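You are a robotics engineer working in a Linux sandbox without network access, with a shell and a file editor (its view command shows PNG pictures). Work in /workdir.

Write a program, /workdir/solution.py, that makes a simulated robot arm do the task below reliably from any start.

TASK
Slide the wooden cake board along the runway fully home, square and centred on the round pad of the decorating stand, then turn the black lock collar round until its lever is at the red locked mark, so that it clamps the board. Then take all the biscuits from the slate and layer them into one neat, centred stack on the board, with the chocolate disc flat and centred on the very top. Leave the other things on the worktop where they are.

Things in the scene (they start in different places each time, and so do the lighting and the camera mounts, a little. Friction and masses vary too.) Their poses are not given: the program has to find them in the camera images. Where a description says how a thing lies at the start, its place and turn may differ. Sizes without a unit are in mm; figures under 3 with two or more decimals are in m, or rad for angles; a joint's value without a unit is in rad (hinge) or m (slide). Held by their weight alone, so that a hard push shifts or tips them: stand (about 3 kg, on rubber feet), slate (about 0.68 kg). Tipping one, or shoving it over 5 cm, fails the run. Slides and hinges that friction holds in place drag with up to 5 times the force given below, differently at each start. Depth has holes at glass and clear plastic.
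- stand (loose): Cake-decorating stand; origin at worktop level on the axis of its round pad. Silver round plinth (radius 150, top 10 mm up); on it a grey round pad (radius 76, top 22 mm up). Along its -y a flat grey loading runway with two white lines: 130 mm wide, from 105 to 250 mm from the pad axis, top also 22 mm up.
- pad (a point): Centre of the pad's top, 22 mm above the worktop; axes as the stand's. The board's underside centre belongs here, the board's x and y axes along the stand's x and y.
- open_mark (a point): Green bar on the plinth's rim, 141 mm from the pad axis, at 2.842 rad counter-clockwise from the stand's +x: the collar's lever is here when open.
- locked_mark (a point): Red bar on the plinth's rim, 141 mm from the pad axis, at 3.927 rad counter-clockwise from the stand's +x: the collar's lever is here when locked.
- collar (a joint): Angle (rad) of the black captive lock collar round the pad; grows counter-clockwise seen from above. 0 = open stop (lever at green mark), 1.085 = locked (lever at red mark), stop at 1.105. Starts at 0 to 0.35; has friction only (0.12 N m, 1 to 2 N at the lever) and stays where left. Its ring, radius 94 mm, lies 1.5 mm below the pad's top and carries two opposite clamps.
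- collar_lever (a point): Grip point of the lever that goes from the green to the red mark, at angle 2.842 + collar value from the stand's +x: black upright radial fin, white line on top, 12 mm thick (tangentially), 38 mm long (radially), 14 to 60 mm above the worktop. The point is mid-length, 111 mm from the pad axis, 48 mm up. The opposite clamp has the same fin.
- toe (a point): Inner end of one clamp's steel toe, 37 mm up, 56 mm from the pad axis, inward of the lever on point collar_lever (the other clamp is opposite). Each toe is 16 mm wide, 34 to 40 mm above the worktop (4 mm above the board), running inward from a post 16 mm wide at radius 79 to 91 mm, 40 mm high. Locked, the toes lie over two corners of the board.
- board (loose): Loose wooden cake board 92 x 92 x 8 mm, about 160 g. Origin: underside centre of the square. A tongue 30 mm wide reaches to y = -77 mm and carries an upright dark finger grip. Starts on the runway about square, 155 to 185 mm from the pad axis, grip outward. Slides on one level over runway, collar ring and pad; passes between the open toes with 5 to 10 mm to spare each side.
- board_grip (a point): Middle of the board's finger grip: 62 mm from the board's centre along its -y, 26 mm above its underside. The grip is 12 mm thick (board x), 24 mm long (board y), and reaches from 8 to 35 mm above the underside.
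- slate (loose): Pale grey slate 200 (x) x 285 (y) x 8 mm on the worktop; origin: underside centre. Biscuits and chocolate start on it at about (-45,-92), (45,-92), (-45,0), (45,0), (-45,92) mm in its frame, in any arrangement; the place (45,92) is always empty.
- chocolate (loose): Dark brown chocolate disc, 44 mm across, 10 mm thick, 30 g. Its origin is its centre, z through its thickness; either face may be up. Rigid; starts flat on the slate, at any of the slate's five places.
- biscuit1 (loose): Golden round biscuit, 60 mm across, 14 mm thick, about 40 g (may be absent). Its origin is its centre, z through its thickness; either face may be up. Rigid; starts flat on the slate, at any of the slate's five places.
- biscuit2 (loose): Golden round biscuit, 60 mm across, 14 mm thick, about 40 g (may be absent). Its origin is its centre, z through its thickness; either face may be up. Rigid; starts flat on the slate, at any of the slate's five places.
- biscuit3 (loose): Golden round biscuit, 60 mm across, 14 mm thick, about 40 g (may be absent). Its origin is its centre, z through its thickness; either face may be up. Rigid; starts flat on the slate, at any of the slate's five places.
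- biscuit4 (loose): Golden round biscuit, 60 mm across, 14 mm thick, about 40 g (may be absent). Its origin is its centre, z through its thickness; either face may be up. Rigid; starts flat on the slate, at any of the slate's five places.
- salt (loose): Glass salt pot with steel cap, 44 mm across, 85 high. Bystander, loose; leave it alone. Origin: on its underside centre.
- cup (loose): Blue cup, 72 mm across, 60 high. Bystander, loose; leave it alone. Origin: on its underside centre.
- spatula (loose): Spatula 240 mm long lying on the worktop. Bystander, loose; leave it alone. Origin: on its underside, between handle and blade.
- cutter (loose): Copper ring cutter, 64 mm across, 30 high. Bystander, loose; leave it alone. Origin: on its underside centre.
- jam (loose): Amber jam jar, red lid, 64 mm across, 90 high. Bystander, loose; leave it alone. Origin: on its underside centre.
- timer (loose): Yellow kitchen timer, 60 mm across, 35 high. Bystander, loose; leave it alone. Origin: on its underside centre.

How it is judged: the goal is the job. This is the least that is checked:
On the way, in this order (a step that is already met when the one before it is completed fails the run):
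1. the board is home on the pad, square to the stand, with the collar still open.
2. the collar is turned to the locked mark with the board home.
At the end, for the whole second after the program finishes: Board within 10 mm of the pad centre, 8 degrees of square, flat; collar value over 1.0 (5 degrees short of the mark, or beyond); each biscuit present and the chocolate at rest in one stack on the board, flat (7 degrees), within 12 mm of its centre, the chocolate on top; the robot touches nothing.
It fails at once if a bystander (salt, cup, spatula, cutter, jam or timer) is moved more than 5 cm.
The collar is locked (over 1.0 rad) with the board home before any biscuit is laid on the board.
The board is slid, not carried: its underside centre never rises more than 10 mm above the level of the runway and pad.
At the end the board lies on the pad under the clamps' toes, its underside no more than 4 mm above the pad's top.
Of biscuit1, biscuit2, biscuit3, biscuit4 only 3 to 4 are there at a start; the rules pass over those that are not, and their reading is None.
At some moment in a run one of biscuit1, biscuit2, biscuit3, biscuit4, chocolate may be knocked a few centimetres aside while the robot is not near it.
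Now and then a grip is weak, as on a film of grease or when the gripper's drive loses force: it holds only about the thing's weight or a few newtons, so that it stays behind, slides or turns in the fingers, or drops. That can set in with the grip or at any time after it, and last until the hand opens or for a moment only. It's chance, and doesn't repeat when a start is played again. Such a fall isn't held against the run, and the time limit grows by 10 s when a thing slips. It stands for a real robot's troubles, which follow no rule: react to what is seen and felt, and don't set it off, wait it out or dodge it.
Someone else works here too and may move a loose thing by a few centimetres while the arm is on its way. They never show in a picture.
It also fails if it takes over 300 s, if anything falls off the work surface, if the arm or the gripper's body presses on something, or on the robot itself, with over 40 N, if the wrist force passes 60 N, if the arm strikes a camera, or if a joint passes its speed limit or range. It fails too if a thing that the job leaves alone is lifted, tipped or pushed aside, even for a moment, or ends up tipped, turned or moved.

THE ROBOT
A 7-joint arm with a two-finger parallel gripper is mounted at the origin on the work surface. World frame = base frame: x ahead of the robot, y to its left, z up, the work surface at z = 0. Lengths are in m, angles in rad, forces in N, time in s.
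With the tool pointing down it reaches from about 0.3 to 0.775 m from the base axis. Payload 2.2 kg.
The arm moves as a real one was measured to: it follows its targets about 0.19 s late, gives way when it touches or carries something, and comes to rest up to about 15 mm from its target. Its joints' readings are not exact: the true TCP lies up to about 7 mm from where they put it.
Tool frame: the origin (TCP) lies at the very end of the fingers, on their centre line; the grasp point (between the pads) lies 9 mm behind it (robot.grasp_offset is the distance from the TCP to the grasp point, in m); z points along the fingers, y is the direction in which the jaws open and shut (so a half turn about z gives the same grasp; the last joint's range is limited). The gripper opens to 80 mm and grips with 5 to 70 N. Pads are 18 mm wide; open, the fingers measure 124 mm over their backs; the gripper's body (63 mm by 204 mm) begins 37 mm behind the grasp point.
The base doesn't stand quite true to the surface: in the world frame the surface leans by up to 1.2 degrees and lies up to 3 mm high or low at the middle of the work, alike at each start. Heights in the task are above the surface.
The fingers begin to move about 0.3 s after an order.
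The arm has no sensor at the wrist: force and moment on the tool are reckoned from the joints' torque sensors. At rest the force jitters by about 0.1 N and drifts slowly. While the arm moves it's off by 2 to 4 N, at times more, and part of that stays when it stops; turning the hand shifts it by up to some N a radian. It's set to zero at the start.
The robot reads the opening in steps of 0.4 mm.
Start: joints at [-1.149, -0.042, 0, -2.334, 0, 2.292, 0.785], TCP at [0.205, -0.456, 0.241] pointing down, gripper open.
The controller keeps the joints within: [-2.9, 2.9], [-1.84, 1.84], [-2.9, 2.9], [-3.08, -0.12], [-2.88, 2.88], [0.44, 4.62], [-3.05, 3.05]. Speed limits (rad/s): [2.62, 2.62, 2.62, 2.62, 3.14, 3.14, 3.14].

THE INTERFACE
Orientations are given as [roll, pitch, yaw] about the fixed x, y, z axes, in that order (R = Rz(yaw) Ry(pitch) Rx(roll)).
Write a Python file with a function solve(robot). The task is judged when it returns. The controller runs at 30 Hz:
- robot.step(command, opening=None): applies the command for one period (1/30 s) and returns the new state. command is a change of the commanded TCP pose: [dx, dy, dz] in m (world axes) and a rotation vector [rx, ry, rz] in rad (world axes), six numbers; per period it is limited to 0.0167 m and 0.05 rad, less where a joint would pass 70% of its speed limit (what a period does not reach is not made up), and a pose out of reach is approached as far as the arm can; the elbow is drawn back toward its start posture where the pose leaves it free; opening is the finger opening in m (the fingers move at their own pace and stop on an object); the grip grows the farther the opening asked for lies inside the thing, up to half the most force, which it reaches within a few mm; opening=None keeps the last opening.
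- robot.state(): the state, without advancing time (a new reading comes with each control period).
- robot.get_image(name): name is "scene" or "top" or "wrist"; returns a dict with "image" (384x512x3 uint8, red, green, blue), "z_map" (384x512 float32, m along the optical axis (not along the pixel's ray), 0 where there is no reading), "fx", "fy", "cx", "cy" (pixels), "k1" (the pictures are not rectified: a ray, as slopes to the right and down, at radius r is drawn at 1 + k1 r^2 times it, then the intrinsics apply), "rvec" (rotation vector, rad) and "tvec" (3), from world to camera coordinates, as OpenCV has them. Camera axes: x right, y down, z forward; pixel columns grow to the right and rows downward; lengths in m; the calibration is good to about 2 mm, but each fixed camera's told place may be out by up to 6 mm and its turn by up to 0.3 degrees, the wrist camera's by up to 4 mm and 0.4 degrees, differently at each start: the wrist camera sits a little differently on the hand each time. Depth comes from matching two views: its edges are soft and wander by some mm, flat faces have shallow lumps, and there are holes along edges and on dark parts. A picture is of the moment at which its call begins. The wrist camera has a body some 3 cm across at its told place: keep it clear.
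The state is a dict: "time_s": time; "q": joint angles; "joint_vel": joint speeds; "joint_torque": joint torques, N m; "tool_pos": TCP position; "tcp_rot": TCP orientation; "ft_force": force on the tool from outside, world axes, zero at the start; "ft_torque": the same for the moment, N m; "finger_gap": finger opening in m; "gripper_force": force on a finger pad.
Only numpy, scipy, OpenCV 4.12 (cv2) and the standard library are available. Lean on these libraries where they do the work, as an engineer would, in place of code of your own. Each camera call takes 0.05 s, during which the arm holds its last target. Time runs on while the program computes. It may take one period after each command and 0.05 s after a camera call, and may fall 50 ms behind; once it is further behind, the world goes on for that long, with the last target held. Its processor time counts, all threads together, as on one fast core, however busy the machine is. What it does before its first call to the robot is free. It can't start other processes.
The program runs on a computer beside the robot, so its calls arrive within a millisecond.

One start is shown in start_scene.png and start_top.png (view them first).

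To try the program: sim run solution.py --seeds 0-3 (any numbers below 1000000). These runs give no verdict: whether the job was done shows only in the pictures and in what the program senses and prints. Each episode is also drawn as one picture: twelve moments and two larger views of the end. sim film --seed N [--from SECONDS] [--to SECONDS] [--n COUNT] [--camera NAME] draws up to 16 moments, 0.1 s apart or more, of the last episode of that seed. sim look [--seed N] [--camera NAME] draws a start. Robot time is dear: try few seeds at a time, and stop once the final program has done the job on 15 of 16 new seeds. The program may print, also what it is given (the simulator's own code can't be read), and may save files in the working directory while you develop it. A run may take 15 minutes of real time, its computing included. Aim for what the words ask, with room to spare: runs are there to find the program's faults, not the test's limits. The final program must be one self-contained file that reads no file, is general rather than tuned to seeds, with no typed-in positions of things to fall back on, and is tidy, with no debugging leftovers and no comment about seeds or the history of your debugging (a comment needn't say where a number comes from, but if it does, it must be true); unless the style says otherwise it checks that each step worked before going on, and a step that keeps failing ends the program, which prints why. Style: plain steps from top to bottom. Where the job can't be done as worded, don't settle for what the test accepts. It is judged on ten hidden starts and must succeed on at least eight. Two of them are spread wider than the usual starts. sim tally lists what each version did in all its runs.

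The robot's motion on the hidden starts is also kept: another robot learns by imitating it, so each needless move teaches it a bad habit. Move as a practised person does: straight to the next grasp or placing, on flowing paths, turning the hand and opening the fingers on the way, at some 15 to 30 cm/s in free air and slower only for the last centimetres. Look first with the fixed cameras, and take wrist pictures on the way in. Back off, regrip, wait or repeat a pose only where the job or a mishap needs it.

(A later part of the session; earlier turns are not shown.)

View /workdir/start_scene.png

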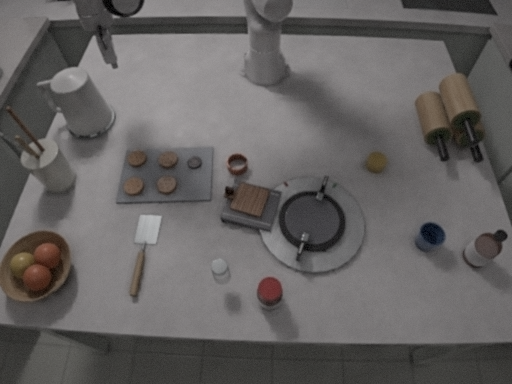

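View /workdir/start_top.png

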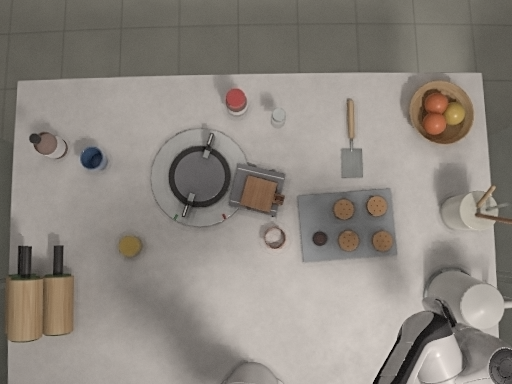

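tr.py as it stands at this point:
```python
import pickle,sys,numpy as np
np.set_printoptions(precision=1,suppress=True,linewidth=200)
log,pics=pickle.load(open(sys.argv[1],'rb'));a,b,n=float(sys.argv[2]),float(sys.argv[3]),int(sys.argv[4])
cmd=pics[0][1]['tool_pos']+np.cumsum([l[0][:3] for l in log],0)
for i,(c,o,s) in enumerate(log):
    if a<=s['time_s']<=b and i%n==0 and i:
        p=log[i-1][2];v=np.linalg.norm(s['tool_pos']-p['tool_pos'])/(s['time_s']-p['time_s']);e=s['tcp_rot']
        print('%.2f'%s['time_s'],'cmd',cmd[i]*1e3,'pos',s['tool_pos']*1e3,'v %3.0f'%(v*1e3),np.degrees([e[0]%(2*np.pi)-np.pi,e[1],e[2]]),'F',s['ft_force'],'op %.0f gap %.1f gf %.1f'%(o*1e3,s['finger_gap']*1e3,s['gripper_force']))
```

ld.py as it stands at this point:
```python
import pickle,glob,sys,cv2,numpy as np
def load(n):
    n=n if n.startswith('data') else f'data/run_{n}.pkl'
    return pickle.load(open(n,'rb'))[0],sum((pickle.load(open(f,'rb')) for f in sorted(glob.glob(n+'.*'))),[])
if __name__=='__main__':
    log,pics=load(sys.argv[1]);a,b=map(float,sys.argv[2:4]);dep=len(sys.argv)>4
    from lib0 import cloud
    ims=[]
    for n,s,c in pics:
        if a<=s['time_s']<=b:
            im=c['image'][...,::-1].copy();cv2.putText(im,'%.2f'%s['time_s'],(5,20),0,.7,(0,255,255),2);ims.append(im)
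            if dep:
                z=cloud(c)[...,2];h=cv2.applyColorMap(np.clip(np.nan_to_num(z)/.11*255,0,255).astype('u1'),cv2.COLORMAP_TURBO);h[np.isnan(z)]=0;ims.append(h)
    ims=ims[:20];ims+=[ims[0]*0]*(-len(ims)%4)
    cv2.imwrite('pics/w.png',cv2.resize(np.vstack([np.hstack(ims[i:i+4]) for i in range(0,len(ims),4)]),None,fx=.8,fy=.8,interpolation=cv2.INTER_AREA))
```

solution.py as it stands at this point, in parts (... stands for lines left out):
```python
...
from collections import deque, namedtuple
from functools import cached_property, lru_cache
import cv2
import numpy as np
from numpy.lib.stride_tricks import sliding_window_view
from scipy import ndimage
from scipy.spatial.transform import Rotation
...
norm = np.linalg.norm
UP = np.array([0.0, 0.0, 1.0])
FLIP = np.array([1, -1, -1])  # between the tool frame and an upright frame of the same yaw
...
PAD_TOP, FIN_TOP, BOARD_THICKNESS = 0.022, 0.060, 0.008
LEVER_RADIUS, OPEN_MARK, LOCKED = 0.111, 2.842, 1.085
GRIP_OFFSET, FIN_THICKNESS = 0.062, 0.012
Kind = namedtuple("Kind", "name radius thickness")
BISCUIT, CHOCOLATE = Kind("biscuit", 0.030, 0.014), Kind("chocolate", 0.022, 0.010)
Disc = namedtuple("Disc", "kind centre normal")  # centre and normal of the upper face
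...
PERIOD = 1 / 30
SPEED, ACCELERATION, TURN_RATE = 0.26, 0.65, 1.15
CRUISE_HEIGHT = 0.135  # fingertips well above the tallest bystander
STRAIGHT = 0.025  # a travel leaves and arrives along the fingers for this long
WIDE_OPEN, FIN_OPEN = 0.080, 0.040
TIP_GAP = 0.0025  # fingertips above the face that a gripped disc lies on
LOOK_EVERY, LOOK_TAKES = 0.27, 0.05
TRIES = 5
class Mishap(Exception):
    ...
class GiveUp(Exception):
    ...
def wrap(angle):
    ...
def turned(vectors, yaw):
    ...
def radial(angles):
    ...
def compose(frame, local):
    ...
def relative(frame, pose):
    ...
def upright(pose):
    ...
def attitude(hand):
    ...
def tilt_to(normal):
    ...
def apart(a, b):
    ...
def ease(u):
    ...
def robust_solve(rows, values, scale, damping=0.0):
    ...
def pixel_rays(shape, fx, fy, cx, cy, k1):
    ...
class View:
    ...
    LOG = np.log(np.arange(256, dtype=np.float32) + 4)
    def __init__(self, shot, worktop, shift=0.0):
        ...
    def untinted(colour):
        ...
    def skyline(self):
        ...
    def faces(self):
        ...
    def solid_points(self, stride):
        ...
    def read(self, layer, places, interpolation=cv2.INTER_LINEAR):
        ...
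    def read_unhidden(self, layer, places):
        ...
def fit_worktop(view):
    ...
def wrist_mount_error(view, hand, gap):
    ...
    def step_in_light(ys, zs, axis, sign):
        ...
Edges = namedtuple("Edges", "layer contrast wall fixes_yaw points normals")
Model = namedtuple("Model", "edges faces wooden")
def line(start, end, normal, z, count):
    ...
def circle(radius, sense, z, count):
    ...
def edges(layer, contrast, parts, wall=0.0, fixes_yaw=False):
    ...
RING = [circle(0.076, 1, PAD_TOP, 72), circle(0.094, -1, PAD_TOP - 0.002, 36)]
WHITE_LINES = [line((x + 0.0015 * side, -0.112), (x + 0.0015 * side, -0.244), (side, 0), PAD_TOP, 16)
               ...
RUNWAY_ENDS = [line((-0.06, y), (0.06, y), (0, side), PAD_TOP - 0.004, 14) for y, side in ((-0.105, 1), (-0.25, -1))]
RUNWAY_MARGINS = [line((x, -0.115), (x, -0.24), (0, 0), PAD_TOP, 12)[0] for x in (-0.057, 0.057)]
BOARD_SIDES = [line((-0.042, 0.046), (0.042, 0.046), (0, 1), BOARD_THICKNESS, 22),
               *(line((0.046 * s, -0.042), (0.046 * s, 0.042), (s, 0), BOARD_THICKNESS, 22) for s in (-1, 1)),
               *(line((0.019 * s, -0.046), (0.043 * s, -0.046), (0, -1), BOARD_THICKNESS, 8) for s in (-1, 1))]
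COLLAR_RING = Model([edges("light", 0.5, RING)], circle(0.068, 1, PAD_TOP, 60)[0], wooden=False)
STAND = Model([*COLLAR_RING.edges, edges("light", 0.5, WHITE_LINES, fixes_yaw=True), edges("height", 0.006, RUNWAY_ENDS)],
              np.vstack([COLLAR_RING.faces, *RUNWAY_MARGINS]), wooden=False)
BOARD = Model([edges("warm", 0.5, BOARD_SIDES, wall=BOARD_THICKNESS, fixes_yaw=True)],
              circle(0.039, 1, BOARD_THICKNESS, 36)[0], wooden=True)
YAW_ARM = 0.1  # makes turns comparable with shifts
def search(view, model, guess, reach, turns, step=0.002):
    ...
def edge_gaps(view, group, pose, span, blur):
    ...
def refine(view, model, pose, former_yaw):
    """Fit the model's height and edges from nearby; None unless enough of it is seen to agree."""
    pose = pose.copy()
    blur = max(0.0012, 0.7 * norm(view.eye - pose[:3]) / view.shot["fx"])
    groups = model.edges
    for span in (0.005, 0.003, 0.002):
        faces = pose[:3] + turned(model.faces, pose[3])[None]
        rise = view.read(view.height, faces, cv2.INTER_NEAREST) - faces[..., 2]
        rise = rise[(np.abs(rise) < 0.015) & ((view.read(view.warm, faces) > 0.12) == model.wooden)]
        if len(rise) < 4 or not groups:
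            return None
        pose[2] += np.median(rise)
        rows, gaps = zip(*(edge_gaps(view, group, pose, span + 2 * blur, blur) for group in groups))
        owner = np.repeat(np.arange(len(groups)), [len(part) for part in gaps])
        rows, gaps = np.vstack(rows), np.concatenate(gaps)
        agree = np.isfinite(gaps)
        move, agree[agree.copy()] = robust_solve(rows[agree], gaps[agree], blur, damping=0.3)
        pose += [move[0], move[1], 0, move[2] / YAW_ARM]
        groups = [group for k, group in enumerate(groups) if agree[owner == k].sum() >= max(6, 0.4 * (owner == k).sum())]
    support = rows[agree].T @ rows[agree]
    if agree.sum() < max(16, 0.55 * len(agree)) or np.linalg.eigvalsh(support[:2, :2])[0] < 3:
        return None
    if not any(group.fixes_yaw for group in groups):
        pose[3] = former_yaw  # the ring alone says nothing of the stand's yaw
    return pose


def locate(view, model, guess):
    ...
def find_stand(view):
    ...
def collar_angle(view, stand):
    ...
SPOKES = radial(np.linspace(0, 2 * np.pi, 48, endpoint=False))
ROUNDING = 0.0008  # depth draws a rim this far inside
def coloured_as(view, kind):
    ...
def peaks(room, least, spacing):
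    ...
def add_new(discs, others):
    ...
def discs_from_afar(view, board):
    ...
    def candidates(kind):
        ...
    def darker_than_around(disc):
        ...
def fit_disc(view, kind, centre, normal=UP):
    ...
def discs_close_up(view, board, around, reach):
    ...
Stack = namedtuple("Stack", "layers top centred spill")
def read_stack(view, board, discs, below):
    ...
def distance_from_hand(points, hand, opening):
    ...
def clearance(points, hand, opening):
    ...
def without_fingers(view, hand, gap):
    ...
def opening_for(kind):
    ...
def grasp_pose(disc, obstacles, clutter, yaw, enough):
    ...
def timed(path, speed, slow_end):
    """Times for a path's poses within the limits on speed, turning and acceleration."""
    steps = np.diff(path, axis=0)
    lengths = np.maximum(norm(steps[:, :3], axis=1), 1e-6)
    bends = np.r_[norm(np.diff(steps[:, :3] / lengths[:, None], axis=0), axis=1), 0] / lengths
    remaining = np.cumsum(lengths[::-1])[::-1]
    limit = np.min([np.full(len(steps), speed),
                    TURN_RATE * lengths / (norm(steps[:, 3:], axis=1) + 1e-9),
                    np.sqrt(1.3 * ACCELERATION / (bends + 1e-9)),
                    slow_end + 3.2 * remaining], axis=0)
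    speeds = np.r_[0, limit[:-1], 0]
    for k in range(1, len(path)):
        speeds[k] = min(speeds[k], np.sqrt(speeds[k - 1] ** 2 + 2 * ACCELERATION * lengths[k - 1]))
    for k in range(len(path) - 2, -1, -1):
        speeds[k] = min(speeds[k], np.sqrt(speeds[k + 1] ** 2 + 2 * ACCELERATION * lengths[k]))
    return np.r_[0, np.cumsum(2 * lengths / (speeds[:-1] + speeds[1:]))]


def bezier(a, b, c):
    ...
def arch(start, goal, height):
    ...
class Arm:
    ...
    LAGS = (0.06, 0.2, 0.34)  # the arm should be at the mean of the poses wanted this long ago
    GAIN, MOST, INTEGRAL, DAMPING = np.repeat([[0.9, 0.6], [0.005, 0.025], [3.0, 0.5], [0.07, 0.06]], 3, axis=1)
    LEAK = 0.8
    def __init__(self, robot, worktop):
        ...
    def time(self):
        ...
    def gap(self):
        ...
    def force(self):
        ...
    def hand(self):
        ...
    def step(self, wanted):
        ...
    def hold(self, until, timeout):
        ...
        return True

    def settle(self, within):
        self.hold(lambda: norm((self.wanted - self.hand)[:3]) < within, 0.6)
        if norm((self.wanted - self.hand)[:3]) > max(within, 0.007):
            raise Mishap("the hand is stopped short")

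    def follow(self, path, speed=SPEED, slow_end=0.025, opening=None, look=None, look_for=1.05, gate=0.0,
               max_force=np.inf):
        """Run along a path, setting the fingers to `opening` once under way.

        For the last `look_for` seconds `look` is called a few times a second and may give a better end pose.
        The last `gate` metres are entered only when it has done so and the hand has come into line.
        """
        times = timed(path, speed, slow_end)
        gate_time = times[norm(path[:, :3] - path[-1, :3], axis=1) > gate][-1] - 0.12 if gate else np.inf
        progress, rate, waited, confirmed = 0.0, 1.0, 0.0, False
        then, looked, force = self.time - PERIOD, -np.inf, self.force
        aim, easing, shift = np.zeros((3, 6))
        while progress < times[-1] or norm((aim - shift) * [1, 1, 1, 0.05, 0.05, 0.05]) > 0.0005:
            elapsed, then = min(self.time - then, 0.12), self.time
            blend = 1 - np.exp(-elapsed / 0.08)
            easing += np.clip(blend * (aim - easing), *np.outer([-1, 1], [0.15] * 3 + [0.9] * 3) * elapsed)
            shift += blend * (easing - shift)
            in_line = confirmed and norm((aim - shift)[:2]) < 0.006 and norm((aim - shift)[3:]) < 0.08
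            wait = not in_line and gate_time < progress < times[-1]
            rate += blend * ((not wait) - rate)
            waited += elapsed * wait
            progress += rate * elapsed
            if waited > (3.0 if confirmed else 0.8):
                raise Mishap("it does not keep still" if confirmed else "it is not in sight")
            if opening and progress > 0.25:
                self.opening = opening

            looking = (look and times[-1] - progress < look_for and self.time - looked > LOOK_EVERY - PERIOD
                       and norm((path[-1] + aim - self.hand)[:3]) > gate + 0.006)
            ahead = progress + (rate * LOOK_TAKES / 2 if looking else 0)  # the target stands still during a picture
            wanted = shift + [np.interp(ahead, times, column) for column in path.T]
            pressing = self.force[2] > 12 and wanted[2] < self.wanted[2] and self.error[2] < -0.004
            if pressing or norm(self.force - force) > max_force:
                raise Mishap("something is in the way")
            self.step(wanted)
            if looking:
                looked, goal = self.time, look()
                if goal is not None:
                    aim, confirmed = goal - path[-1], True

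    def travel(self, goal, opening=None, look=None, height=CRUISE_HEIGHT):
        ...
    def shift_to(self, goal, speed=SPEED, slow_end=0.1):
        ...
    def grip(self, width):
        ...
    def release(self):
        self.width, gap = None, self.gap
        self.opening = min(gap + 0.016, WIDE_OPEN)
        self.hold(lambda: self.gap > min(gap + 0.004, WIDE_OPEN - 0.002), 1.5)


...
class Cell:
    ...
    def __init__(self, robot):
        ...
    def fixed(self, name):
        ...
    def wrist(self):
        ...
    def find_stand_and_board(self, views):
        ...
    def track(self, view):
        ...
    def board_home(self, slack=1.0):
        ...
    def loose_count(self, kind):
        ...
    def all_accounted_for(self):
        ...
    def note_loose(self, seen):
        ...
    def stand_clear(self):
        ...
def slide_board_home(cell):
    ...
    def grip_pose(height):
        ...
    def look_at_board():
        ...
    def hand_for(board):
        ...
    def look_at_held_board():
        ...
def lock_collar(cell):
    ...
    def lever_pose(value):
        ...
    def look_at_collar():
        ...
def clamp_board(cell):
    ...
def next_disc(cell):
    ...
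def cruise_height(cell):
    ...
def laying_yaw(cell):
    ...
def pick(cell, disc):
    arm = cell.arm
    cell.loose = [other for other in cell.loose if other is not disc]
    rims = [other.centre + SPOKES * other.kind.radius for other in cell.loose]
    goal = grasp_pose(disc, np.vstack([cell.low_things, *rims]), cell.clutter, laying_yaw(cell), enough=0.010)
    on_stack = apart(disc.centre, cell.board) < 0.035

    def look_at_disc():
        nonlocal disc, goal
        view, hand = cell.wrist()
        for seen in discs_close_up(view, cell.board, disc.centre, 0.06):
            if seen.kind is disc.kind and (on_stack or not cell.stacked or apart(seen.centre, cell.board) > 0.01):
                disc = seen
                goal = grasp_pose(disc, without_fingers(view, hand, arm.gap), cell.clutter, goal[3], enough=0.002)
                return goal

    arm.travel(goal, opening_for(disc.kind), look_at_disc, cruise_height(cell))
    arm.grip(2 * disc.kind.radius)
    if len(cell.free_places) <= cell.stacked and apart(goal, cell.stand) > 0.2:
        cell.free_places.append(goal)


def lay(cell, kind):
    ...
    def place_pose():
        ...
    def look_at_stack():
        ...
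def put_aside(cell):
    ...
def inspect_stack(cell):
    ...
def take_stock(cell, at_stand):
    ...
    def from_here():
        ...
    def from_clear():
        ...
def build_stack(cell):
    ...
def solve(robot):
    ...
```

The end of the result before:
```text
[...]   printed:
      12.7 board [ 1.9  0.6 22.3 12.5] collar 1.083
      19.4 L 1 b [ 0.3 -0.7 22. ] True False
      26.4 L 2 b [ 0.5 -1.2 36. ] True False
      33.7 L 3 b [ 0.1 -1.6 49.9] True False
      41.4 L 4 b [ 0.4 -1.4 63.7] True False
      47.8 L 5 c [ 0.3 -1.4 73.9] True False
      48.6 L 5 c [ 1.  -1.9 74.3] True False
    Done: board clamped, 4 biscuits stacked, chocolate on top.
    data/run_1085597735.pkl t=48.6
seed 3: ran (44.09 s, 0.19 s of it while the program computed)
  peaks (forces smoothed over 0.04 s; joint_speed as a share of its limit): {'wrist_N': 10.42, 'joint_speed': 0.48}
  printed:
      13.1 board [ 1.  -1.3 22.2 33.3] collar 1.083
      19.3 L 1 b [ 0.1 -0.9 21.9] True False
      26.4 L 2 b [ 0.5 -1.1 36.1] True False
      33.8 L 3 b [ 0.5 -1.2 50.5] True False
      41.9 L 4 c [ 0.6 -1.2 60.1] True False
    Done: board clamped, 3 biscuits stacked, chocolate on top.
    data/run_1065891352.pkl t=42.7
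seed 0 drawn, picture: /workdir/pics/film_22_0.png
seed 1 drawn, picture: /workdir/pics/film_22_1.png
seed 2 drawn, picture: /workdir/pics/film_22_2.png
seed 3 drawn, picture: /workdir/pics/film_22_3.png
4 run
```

```bash
cd /workdir; python3 tr.py data/run_1076249489.pkl 30.5 37.5 3; python3 ld.py 1076249489 30 36.5; sim film --seed 0 --from 31 --to 36 --n 12 --camera scene
```

View /workdir/pics/w.png

```text
30.52 cmd [ 561.5 -249.   132.7] pos [ 560.  -201.   138.8] v 250 [ 0.1  0.5 38.4] F [-9.5 -6.9 -0. ] op 80 gap 80.0 gf 0.0
30.62 cmd [ 556.7 -275.   128.5] pos [ 555.9 -226.1  138.8] v 257 [-0.1  0.3 39.4] F [-9.2 -6.4  0.5] op 80 gap 80.0 gf 0.0
30.72 cmd [ 552.4 -300.5  126. ] pos [ 552.1 -251.9  136.3] v 263 [-0.3  0.3 40.5] F [-9.4 -6.  -0.8] op 80 gap 80.0 gf 0.0
30.82 cmd [ 548.2 -326.   123.8] pos [ 548.1 -277.8  132. ] v 264 [-0.4  0.3 41.4] F [-9.3 -6.3  0.5] op 80 gap 80.0 gf 0.0
30.92 cmd [ 543.  -351.4  120.1] pos [ 544.4 -303.5  127.9] v 261 [-0.6  0.2 42.2] F [-9.8 -6.8 -0.4] op 80 gap 80.0 gf 0.0
31.02 cmd [ 538.6 -377.1  114.1] pos [ 539.9 -328.6  124.2] v 256 [-0.6  0.3 43. ] F [-8.8 -6.8 -0.2] op 80 gap 80.0 gf 0.0
31.17 cmd [ 531.8 -415.6  100.2] pos [ 532.8 -366.5  118.2] v 263 [-0.6  0.3 43.9] F [-8.4 -7.2 -0.8] op 80 gap 80.0 gf 0.0
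31.27 cmd [ 527.6 -441.5   88.7] pos [ 527.9 -390.8  112.1] v 254 [-0.6  0.3 44.2] F [-8.1 -7.4 -0.4] op 80 gap 80.0 gf 0.0
31.42 cmd [ 523.  -471.1   68.5] pos [ 520.8 -427.    98. ] v 267 [-0.5  0.4 44.6] F [-9.5 -7.3 -0.5] op 80 gap 80.0 gf 0.0
31.52 cmd [ 520.6 -493.7   44.2] pos [ 516.4 -448.9   85.1] v 254 [-0.4  0.4 44.6] F [-9.3 -5.5  1.9] op 80 gap 80.0 gf 0.0
31.62 cmd [ 521.1 -492.1   29. ] pos [ 513.  -470.1   69.1] v 274 [-0.3  0.5 44.7] F [-9.3 -8.2  2.1] op 80 gap 80.0 gf 0.0
31.77 cmd [ 523.7 -490.4   25.8] pos [ 508.2 -488.9   39.3] v 203 [ 0.3  0.6 44.6] F [-9.6 -8.2 -0.5] op 80 gap 80.0 gf 0.0
31.87 cmd [ 522.1 -495.1   20.5] pos [ 508.9 -489.1   24.7] v 120 [ 0.9  0.6 44.7] F [-10.   -8.5  -0.9] op 80 gap 80.0 gf 0.0
31.97 cmd [ 517.1 -496.9   11. ] pos [ 513.  -488.1   18.4] v  55 [ 0.8  0.4 44.9] F [-9.6 -8.3 -0.4] op 80 gap 80.0 gf 0.0
32.07 cmd [ 516.5 -495.2    8.8] pos [ 514.  -489.    15.8] v  27 [ 0.7  0.4 44.9] F [-9.4 -8.   0.8] op 80 gap 80.0 gf 0.0
32.17 cmd [ 518.  -494.9    8.2] pos [ 512.7 -489.8   13.1] v  31 [ 0.7  0.4 44.8] F [-9.7 -8.5  1.3] op 80 gap 80.0 gf 0.0
32.27 cmd [ 518.  -494.5    9.2] pos [ 512.  -490.2   10.7] v  21 [ 0.7  0.4 44.8] F [-8.8 -8.   1.3] op 52 gap 80.0 gf 0.0
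32.37 cmd [ 517.2 -495.2    9.7] pos [ 512.1 -489.9    9.7] v   8 [ 0.7  0.4 44.8] F [-9.7 -7.3  1.2] op 52 gap 80.0 gf 0.0
32.47 cmd [ 515.9 -495.4    9.1] pos [ 512.6 -489.7    9.8] v   6 [ 0.6  0.4 44.8] F [-9.7 -7.8 -0.1] op 52 gap 80.0 gf 0.0
32.57 cmd [ 515.7 -494.9    9. ] pos [ 512.7 -490.    10. ] v   5 [ 0.6  0.3 44.8] F [-9.3 -8.4 -0.1] op 52 gap 73.7 gf 0.0
32.67 cmd [ 515.8 -494.5    9. ] pos [ 512.3 -490.4   10. ] v   5 [ 0.6  0.3 44.7] F [-9.2 -9.1  0.1] op 52 gap 64.2 gf 0.0
32.77 cmd [ 515.4 -494.2   10.1] pos [ 512.3 -490.6   10. ] v   0 [ 0.6  0.2 44.7] F [-9.3 -8.3  0.8] op 52 gap 59.4 gf 35.0
32.87 cmd [ 515.  -494.2   16.5] pos [ 512.4 -490.5   10. ] v   1 [ 0.6  0.2 44.7] F [-10.1  -8.2   0.9] op 52 gap 59.4 gf 35.0
32.97 cmd [ 514.5 -494.    33.4] pos [ 512.6 -490.6   10.1] v   6 [ 0.5  0.2 44.7] F [-10.5  -8.1   0.3] op 52 gap 59.8 gf 2.2
33.07 cmd [ 513.1 -491.4   55.8] pos [ 513.8 -491.7   13.4] v  60 [ 0.2  0.1 44.7] F [-10.1  -7.3  -2. ] op 52 gap 59.8 gf 1.4
33.17 cmd [ 510.2 -476.2   75.1] pos [ 517.2 -494.8   25.1] v 156 [-0.6  0.1 44.7] F [-9.4 -8.3 -3.1] op 52 gap 56.2 gf 0.0
33.27 cmd [ 509.4 -468.7   81.8] pos [ 519.8 -493.8   44.1] v 208 [-0.8 -0.2 44.8] F [-8.4 -9.2 -3. ] op 74 gap 52.7 gf 0.0
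33.37 cmd [ 508.2 -472.3   84.3] pos [ 520.7 -486.8   64.2] v 202 [-0.8 -0.5 45.1] F [-8.8 -8.  -0.4] op 74 gap 51.9 gf 0.0
33.47 cmd [ 508.2 -471.7   88.6] pos [ 519.5 -481.7   77.8] v 118 [-0.8 -0.5 45.2] F [-9.9 -8.1 -1.4] op 74 gap 51.9 gf 0.0
33.67 cmd [ 511.5 -473.5   91.5] pos [ 515.5 -476.9   86.6] v  39 [-0.6 -0.5 45.2] F [-8.3 -9.3 -1.7] op 74 gap 64.5 gf 0.0
33.77 cmd [ 511.  -474.4  101.1] pos [ 514.9 -475.9   86.9] v   1 [-0.5 -0.5 45.2] F [-8.2 -8.7 -1.6] op 74 gap 72.5 gf 0.0
33.87 cmd [ 511.  -473.9  115.7] pos [ 514.8 -476.    87.7] v  17 [-0.5 -0.4 45.2] F [-9.3 -9.  -1.2] op 74 gap 74.1 gf 0.0
33.97 cmd [ 511.6 -475.3  134.2] pos [ 514.7 -475.9   93.2] v  78 [-0.4 -0.4 45.2] F [-9.3 -8.4 -4.6] op 80 gap 74.1 gf 0.0
34.07 cmd [ 512.1 -481.2  140.7] pos [ 515.3 -476.3  106.2] v 154 [-0.3 -0.4 45.3] F [-9.8 -7.7 -3.2] op 80 gap 74.1 gf 0.0
34.17 cmd [ 512.3 -490.4  134.4] pos [ 516.5 -477.8  123.2] v 169 [-0.5 -0.3 45.4] F [-9.4 -7.5 -1.6] op 80 gap 74.4 gf 0.0
34.32 cmd [ 513.6 -495.1  116.4] pos [ 516.3 -483.5  137.1] v  55 [-0.6 -0.1 45.6] F [-7.8 -7.6 -0.9] op 80 gap 79.6 gf 0.0
34.42 cmd [ 518.9 -498.9   97.1] pos [ 513.  -487.1  132.7] v  93 [-0.3 -0.1 46.5] F [-8.4 -8.7  2.5] op 80 gap 80.0 gf 0.0
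34.57 cmd [ 521.6 -503.4   57. ] pos [ 511.1 -490.2  110.1] v 192 [ 0.7 -0.  49.4] F [-8.9 -9.   1.4] op 80 gap 80.0 gf 0.0
34.67 cmd [ 520.5 -504.1   37.1] pos [ 513.3 -492.3   87.6] v 246 [ 0.7 -0.  51.6] F [-8.9 -8.5  2.6] op 80 gap 80.0 gf 0.0
34.82 cmd [ 523.3 -505.3   28. ] pos [ 513.5 -493.7   48. ] v 260 [ 0.9 -0.  53.6] F [-9.1 -9.3  0.2] op 80 gap 80.0 gf 0.0
34.92 cmd [ 524.9 -504.8   22.3] pos [ 513.7 -494.8   29.8] v 146 [ 1.  -0.  54.1] F [-8.4 -9.6 -1. ] op 80 gap 80.0 gf 0.0
35.02 cmd [ 522.6 -503.1   16.1] pos [ 516.3 -496.2   21.8] v  62 [ 0.8 -0.  54.5] F [-9.5 -9.1 -0.3] op 80 gap 80.0 gf 0.0
35.12 cmd [ 521.7 -503.1   10.7] pos [ 517.8 -496.4   18.3] v  32 [ 0.7 -0.1 54.6] F [-8.8 -9.4  0.2] op 80 gap 80.0 gf 0.0
35.22 cmd [ 522.3 -502.8    8.3] pos [ 517.8 -496.4   14.9] v  36 [ 0.7 -0.  54.6] F [-9.7 -9.7  0.3] op 80 gap 80.0 gf 0.0
35.32 cmd [ 522.4 -502.9    9.5] pos [ 517.6 -496.2   11.6] v  30 [ 0.7 -0.  54.6] F [-9.5 -9.2  0.6] op 52 gap 80.0 gf 0.0
35.42 cmd [ 522.2 -502.7    9.5] pos [ 517.6 -496.2    9.7] v  12 [ 0.7 -0.  54.6] F [ -8.9 -10.6   0.1] op 52 gap 80.0 gf 0.0
35.52 cmd [ 521.7 -502.2    8.9] pos [ 517.8 -496.4    9.7] v   5 [ 0.6 -0.  54.6] F [ -8.8 -10.3   0.1] op 52 gap 80.0 gf 0.0
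35.62 cmd [ 521.2 -501.7    8.6] pos [ 518.  -496.6    9.9] v   1 [ 0.6 -0.  54.6] F [ -9.3 -10.4   0.2] op 52 gap 78.8 gf 0.0
35.72 cmd [ 521.1 -501.6    8.6] pos [ 518.  -496.7    9.9] v   1 [ 0.6 -0.  54.6] F [ -9.4 -10.2   0.3] op 52 gap 70.9 gf 0.0
35.82 cmd [ 520.8 -501.3    8.4] pos [ 518.1 -496.7    9.9] v   1 [ 0.6 -0.  54.6] F [-10.1 -10.3   0.3] op 52 gap 61.0 gf 0.0
35.92 cmd [ 520.6 -501.    10.8] pos [ 518.1 -496.7    9.9] v   0 [ 0.5 -0.  54.6] F [-10.2 -10.2   0.3] op 52 gap 59.4 gf 35.0
36.02 cmd [ 520.4 -500.8   19.7] pos [ 518.1 -496.7   10. ] v   1 [ 0.5 -0.  54.6] F [-10.1 -10.4   0.3] op 52 gap 59.4 gf 35.0
36.12 cmd [ 519.9 -500.3   39.9] pos [ 518.4 -497.    10.4] v  12 [ 0.5 -0.  54.6] F [ -9.4 -10.   -0.7] op 52 gap 59.4 gf 35.0
36.22 cmd [ 518.3 -494.8   63.2] pos [ 520.2 -498.6   15.6] v  88 [ 0.1  0.  54.6] F [-8.5 -8.4 -3.8] op 52 gap 59.4 gf 35.0
36.32 cmd [ 515.8 -475.9   80.9] pos [ 523.7 -501.6   30. ] v 176 [-0.7  0.1 54.6] F [ -8.5 -10.1  -2.9] op 52 gap 59.4 gf 35.0
36.42 cmd [ 519.2 -453.6   97.3] pos [ 525.5 -498.5   50.2] v 220 [-0.8 -0.1 54.8] F [ -9.5 -11.   -2.9] op 52 gap 59.4 gf 35.0
36.52 cmd [ 521.9 -429.5  108. ] pos [ 528.  -486.5   71.6] v 260 [-0.9 -0.4 55.1] F [ -9.2 -11.8  -1.8] op 52 gap 59.4 gf 35.0
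36.62 cmd [ 523.4 -404.   113. ] pos [ 532.6 -465.8   90.2] v 294 [-0.9 -0.5 55.1] F [ -9.8 -11.2  -0.5] op 52 gap 59.4 gf 35.0
36.72 cmd [ 526.7 -379.9  119.4] pos [ 536.7 -437.8  102.8] v 314 [-0.4 -0.6 55.2] F [ -8.9 -11.1  -1.1] op 52 gap 59.4 gf 35.0
36.82 cmd [ 531.5 -357.8  126.2] pos [ 539.4 -407.8  110. ] v 302 [ 0.4 -0.6 55.3] F [ -7.6 -10.8  -0.2] op 52 gap 59.4 gf 35.0
36.92 cmd [ 535.3 -334.3  131.1] pos [ 542.5 -380.6  115.4] v 267 [ 0.5 -0.5 55.3] F [ -8.6 -10.5  -1.2] op 52 gap 59.4 gf 35.0
37.02 cmd [ 541.2 -308.9  134.3] pos [ 544.8 -355.7  120.3] v 250 [ 0.6 -0.5 55.3] F [-8.7 -9.8 -1.8] op 52 gap 59.4 gf 35.0
37.12 cmd [ 547.6 -283.1  136.4] pos [ 547.5 -331.5  124.7] v 247 [ 0.7 -0.5 55.2] F [ -8.4 -10.4  -1.1] op 52 gap 59.4 gf 35.0
37.22 cmd [ 552.1 -258.   138.1] pos [ 551.9 -306.6  128.2] v 261 [ 0.7 -0.4 55.2] F [ -9.4 -11.6  -0.3] op 52 gap 59.4 gf 35.0
37.32 cmd [ 556.7 -234.8  140.2] pos [ 556.7 -280.2  130.5] v 270 [ 0.7 -0.4 55.2] F [ -9.7 -11.4  -1.2] op 52 gap 59.4 gf 35.0
37.42 cmd [ 561.7 -210.5  141.9] pos [ 561.4 -254.2  132.1] v 259 [ 0.7 -0.3 55.2] F [ -8.4 -11.8  -1.6] op 52 gap 59.4 gf 35.0
picture: /workdir/pics/part_0_0.png
```

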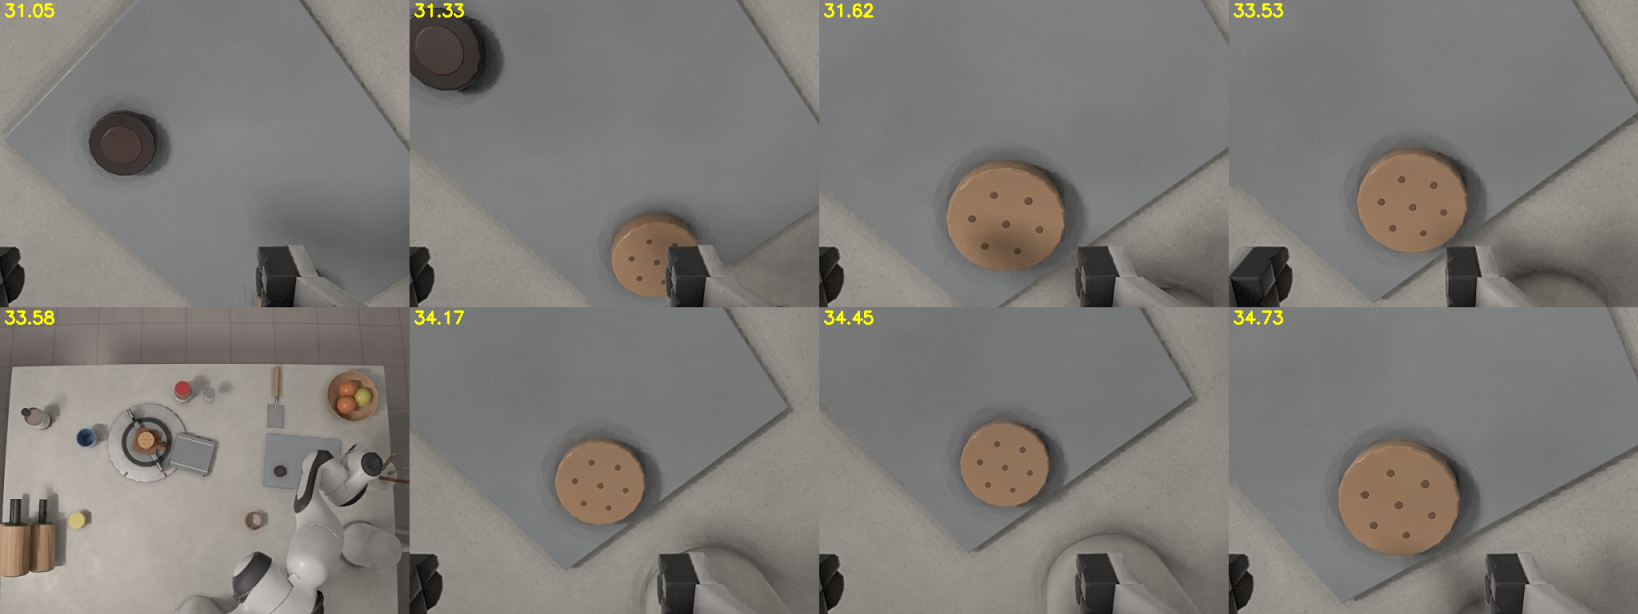

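```bash
cd /workdir; python3 - <<'E'
def rep(a,b):
    global s
    assert a in s,a
    s=s.replace(a,b)
s=open('part1.py').read()
rep('''    if not any(group.fixes_yaw for group in groups):
        pose[3] = former_yaw  # the ring alone says nothing of the stand's yaw''','''    if not any(group.fixes_yaw for group in groups) or np.linalg.pinv(support)[2, 2] > 0.8:
        pose[3] = former_yaw  # the ring alone, or a mere corner of the board, does not tell the yaw''')
open('part1.py','w').write(s)
s=open('part2.py').read()
rep("np.sqrt(1.3 * ACCELERATION","np.sqrt(0.9 * ACCELERATION")
rep("                    slow_end + 3.2 * remaining]","                    0.06 + 6 * np.cumsum(lengths),\n                    slow_end + 3.2 * remaining]")
rep("look_for=1.05","look_for=1.0")
rep('''            in_line = confirmed and norm((aim - shift)[:2]) < 0.006 and norm((aim - shift)[3:]) < 0.08
''','''            in_line = (confirmed and norm((aim - shift)[:2]) < 0.006 and norm((aim - shift)[3:]) < 0.08
                       and self.gap > (opening or 0) - 0.006)
''')
rep("self.opening = min(gap + 0.016, WIDE_OPEN)","self.opening = min(gap + 0.021, WIDE_OPEN)")
open('part2.py','w').write(s)
s=open('part3.py').read()
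rep("    arm.travel(goal, opening_for(disc.kind), look_at_disc, cruise_height(cell))","""    over_it = apart(arm.wanted, goal) < 0.05 and apart(goal, cell.stand) > 0.15
    arm.travel(goal, opening_for(disc.kind), look_at_disc, goal[2] + 0.07 if over_it else cruise_height(cell))""")
open('part3.py','w').write(s)
E
cat part1.py part2.py part3.py > solution.py; cat solution.py - > probe5.py <<'E'
import pickle,time
def solve(robot):
    np.set_printoptions(precision=1,suppress=True,linewidth=200)
    c=Cell(robot);im=robot.get_image('top');n=time.time_ns()
    print('stand',c.stand*1e3,'board',relative(c.stand,c.board)*1e3,'collar %.2f'%c.collar,'mount',c.mount*1e3,[d.kind.name[0] for d in c.loose],'maxr %.2f'%max(norm(d.centre[:2]) for d in c.loose),'t %.2f'%robot.state()['time_s'])
    v=View(im,c.worktops['top']);out=im['image'][...,::-1].copy()
    for d in c.loose:
        p=v.axes@(d.centre-v.eye);x,y=p[:2]/p[2];b=1+im['k1']*(x*x+y*y);cv2.circle(out,(int(x*b*im['fx']+im['cx']),int(y*b*im['fy']+im['cy'])),3,(0,255,0) if d.kind is BISCUIT else (255,0,255),-1)
    cv2.imwrite('data/det_%d.png'%n,out[60:320,90:500])
E
sim run probe5.py --seeds 100-129 | grep -v peaks | grep -v printed | paste - - | cut -c1-8,50-250; python3 -c "
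import cv2,glob,numpy as np
I=[cv2.imread(f) for f in sorted(glob.glob('data/det_*'))];cv2.imwrite('pics/w.png',np.vstack([np.hstack(I[i:i+5]) for i in range(0,30,5)]))"
```

View /workdir/pics/w.png

```text
seed 100gram computed)	    stand [ 613.6  204.5   -1.4 -276.5] board [  11.  -167.1   23.4   83.4] collar 0.23 mount [-2.4 -1.2  0.3] ['b', 'b', 'b', 'c'] maxr 0.72 t 0.39
seed 101gram computed)	    stand [574.  252.    0.2 -32.2] board [  -4.2 -154.1   20.2  -68.8] collar 0.34 mount [-0.9 -0.4 -1.2] ['b', 'b', 'b', 'b', 'c'] maxr 0.64 t 0.39
seed 102gram computed)	    stand [ 598.   310.6   -0.  -161.1] board [   3.2 -169.9   21.    20.1] collar 0.34 mount [ 1.8 -1.3  3.4] ['b', 'b', 'b', 'c'] maxr 0.64 t 0.38
seed 103gram computed)	    stand [538.8 165.   -0.8  90.1] board [   9.  -182.4   22.6   45.3] collar 0.24 mount [-1.3  1.2  0.2] ['b', 'b', 'b', 'c'] maxr 0.62 t 0.37
seed 104gram computed)	    stand [478.4 267.4  -1.   27.9] board [  -4.1 -175.    21.1   68.8] collar 0.19 mount [-1.6 -2.  -0.3] ['b', 'b', 'b', 'c'] maxr 0.70 t 0.38
seed 105gram computed)	    stand [654.8 256.9   0.4 -79. ] board [  -1.1 -177.8   19.1   14.1] collar 0.22 mount [ 0.9  2.1 -0.1] ['b', 'b', 'b', 'c'] maxr 0.61 t 0.37
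seed 106gram computed)	    stand [648.8 150.2  -2.5 -94.1] board [  11.  -181.1   22.3  -74.6] collar 0.11 mount [ 0.4  0.2 -0.5] ['b', 'b', 'b', 'b', 'c'] maxr 0.68 t 0.38
seed 107gram computed)	    stand [ 533.1  317.8   -1.5 -205.4] board [  -6.2 -184.4   22.3  115.2] collar 0.30 mount [0.4 0.6 1.4] ['b', 'b', 'b', 'c'] maxr 0.64 t 0.38
seed 108gram computed)	    stand [621.  124.2  -1.5  69.6] board [   8.8 -164.6   24.9  -98.9] collar 0.17 mount [-2.3 -1.1  2.1] ['b', 'b', 'b', 'c'] maxr 0.63 t 0.35
seed 109gram computed)	    stand [554.4 163.   -2.2  86.2] board [   0.4 -177.1   24.    52.8] collar 0.33 mount [ 1.2  2.1 -0.1] ['b', 'b', 'b', 'b', 'c'] maxr 0.56 t 0.33
seed 110gram computed)	    stand [572.4 101.3  -0.9 -68.4] board [  -7.  -155.8   22.7   58.6] collar 0.03 mount [-1.7 -1.2 -1.7] ['b', 'b', 'b', 'c'] maxr 0.62 t 0.29
seed 111gram computed)	    stand [586.6 204.   -0.2  -7. ] board [   4.8 -180.5   21.   113.7] collar 0.08 mount [-0.5 -0.2 -0.4] ['b', 'b', 'b', 'b', 'c'] maxr 0.71 t 0.32
seed 112gram computed)	    stand [ 657.1  180.8    0.8 -268.9] board [   5.6 -170.    20.7  -44.4] collar 0.23 mount [ 1.5  0.7 -1.4] ['b', 'b', 'b', 'b', 'c'] maxr 0.66 t 0.37
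seed 113gram computed)	    stand [ 548.9  258.6   -0.6 -123.9] board [   1.8 -159.4   20.8  128.1] collar 0.34 mount [ 3.5 -1.1  0.4] ['b', 'b', 'b', 'c'] maxr 0.69 t 0.37
seed 114gram computed)	    stand [653.4  87.4  -0.7  22.1] board [  -0.1 -167.7   21.5   -0.9] collar 0.31 mount [-0.9 -1.   2. ] ['b', 'b', 'b', 'b', 'c'] maxr 0.64 t 0.37
seed 115gram computed)	    stand [672.1 233.5  -0.   63. ] board [ -10.9 -179.5   19.7   -4.8] collar 0.08 mount [ 1.4 -0.9  4.4] ['b', 'b', 'b', 'c'] maxr 0.63 t 0.35
seed 116gram computed)	    stand [627.1 298.7   0.9 125.4] board [  -0.7 -165.5   21.2    1.1] collar 0.11 mount [ 3.6 -2.7  1. ] ['b', 'b', 'b', 'b', 'c'] maxr 0.69 t 0.33
seed 117gram computed)	    stand [682.  114.9   0.    1.1] board [  -9.1 -166.9   19.5  -69.1] collar 0.32 mount [ 1.8 -1.2  3.4] ['b', 'b', 'b', 'b', 'c'] maxr 0.55 t 0.35
seed 118gram computed)	    stand [602.2 217.2  -1.1  -5.6] board [  -6.8 -173.7   23.    76.7] collar 0.29 mount [ 1.  -1.8  1.4] ['b', 'b', 'b', 'b', 'c'] maxr 0.70 t 0.36
seed 119gram computed)	    stand [ 661.7  205.5   -1.1 -281.2] board [  -5.1 -168.6   22.3  -64.1] collar 0.17 mount [-3.2 -0.1 -1.7] ['b', 'b', 'b', 'b', 'c'] maxr 0.58 t 0.29
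seed 120gram computed)	    stand [644.1  80.6  -1.   -5. ] board [   0.4 -168.    21.8  -30.6] collar 0.34 mount [ 1.  -2.6  1. ] ['b', 'b', 'b', 'b', 'c'] maxr 0.72 t 0.34
seed 121gram computed)	    stand [587.9 139.2  -0.3 -40.6] board [  -0.4 -160.2   22.   -14.3] collar 0.08 mount [ 2.7  1.5 -0.7] ['b', 'b', 'b', 'b', 'c'] maxr 0.64 t 0.35
seed 122gram computed)	    stand [ 529.   127.1    1.1 -184.8] board [  -9.9 -163.4   18.6   37.2] collar 0.20 mount [-1.2  0.3  3. ] ['b', 'b', 'b', 'c'] maxr 0.68 t 0.33
seed 123gram computed)	    stand [ 652.7  296.9    0.3 -288. ] board [  -6.4 -156.8   19.2   85.6] collar 0.05 mount [-0.3 -1.7 -1.3] ['b', 'b', 'b', 'b', 'c'] maxr 0.64 t 0.29
seed 124gram computed)	    stand [524.9 267.4  -0.6 103.7] board [  -0.6 -182.1   20.6  -12.6] collar 0.11 mount [-2.1 -0.6  1.2] ['b', 'b', 'b', 'b', 'c'] maxr 0.71 t 0.29
seed 125gram computed)	    stand [ 654.4  218.9   -0.7 -217.4] board [  -9.  -161.4   21.6   82.1] collar 0.11 mount [0.7 0.3 0. ] ['b', 'b', 'b', 'c'] maxr 0.64 t 0.32
seed 126gram computed)	    stand [464.9 334.4  -0.1 141.6] board [  -9.8 -180.3   22.   106.2] collar 0.19 mount [-0.3 -2.7  0.2] ['b', 'b', 'b', 'b', 'c'] maxr 0.71 t 0.34
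seed 127gram computed)	    stand [ 572.3  154.5   -1.2 -110.1] board [  -4.1 -164.    22.6  -56.7] collar 0.17 mount [-1.  -1.3  1.8] ['b', 'b', 'b', 'b', 'c'] maxr 0.71 t 0.28
seed 128gram computed)	    stand [ 642.3  149.8   -0.2 -114.6] board [  -9.8 -166.7   20.5   71.9] collar 0.18 mount [3.2 1.1 0.1] ['b', 'b', 'b', 'c'] maxr 0.66 t 0.34
seed 129gram computed)	    stand [558.6 278.   -0.5 108. ] board [  -2.5 -165.    23.5   12.9] collar 0.32 mount [-1.1 -2.4  1.8] ['b', 'b', 'b', 'b', 'c'] maxr 0.67 t 0.33
30 run
```

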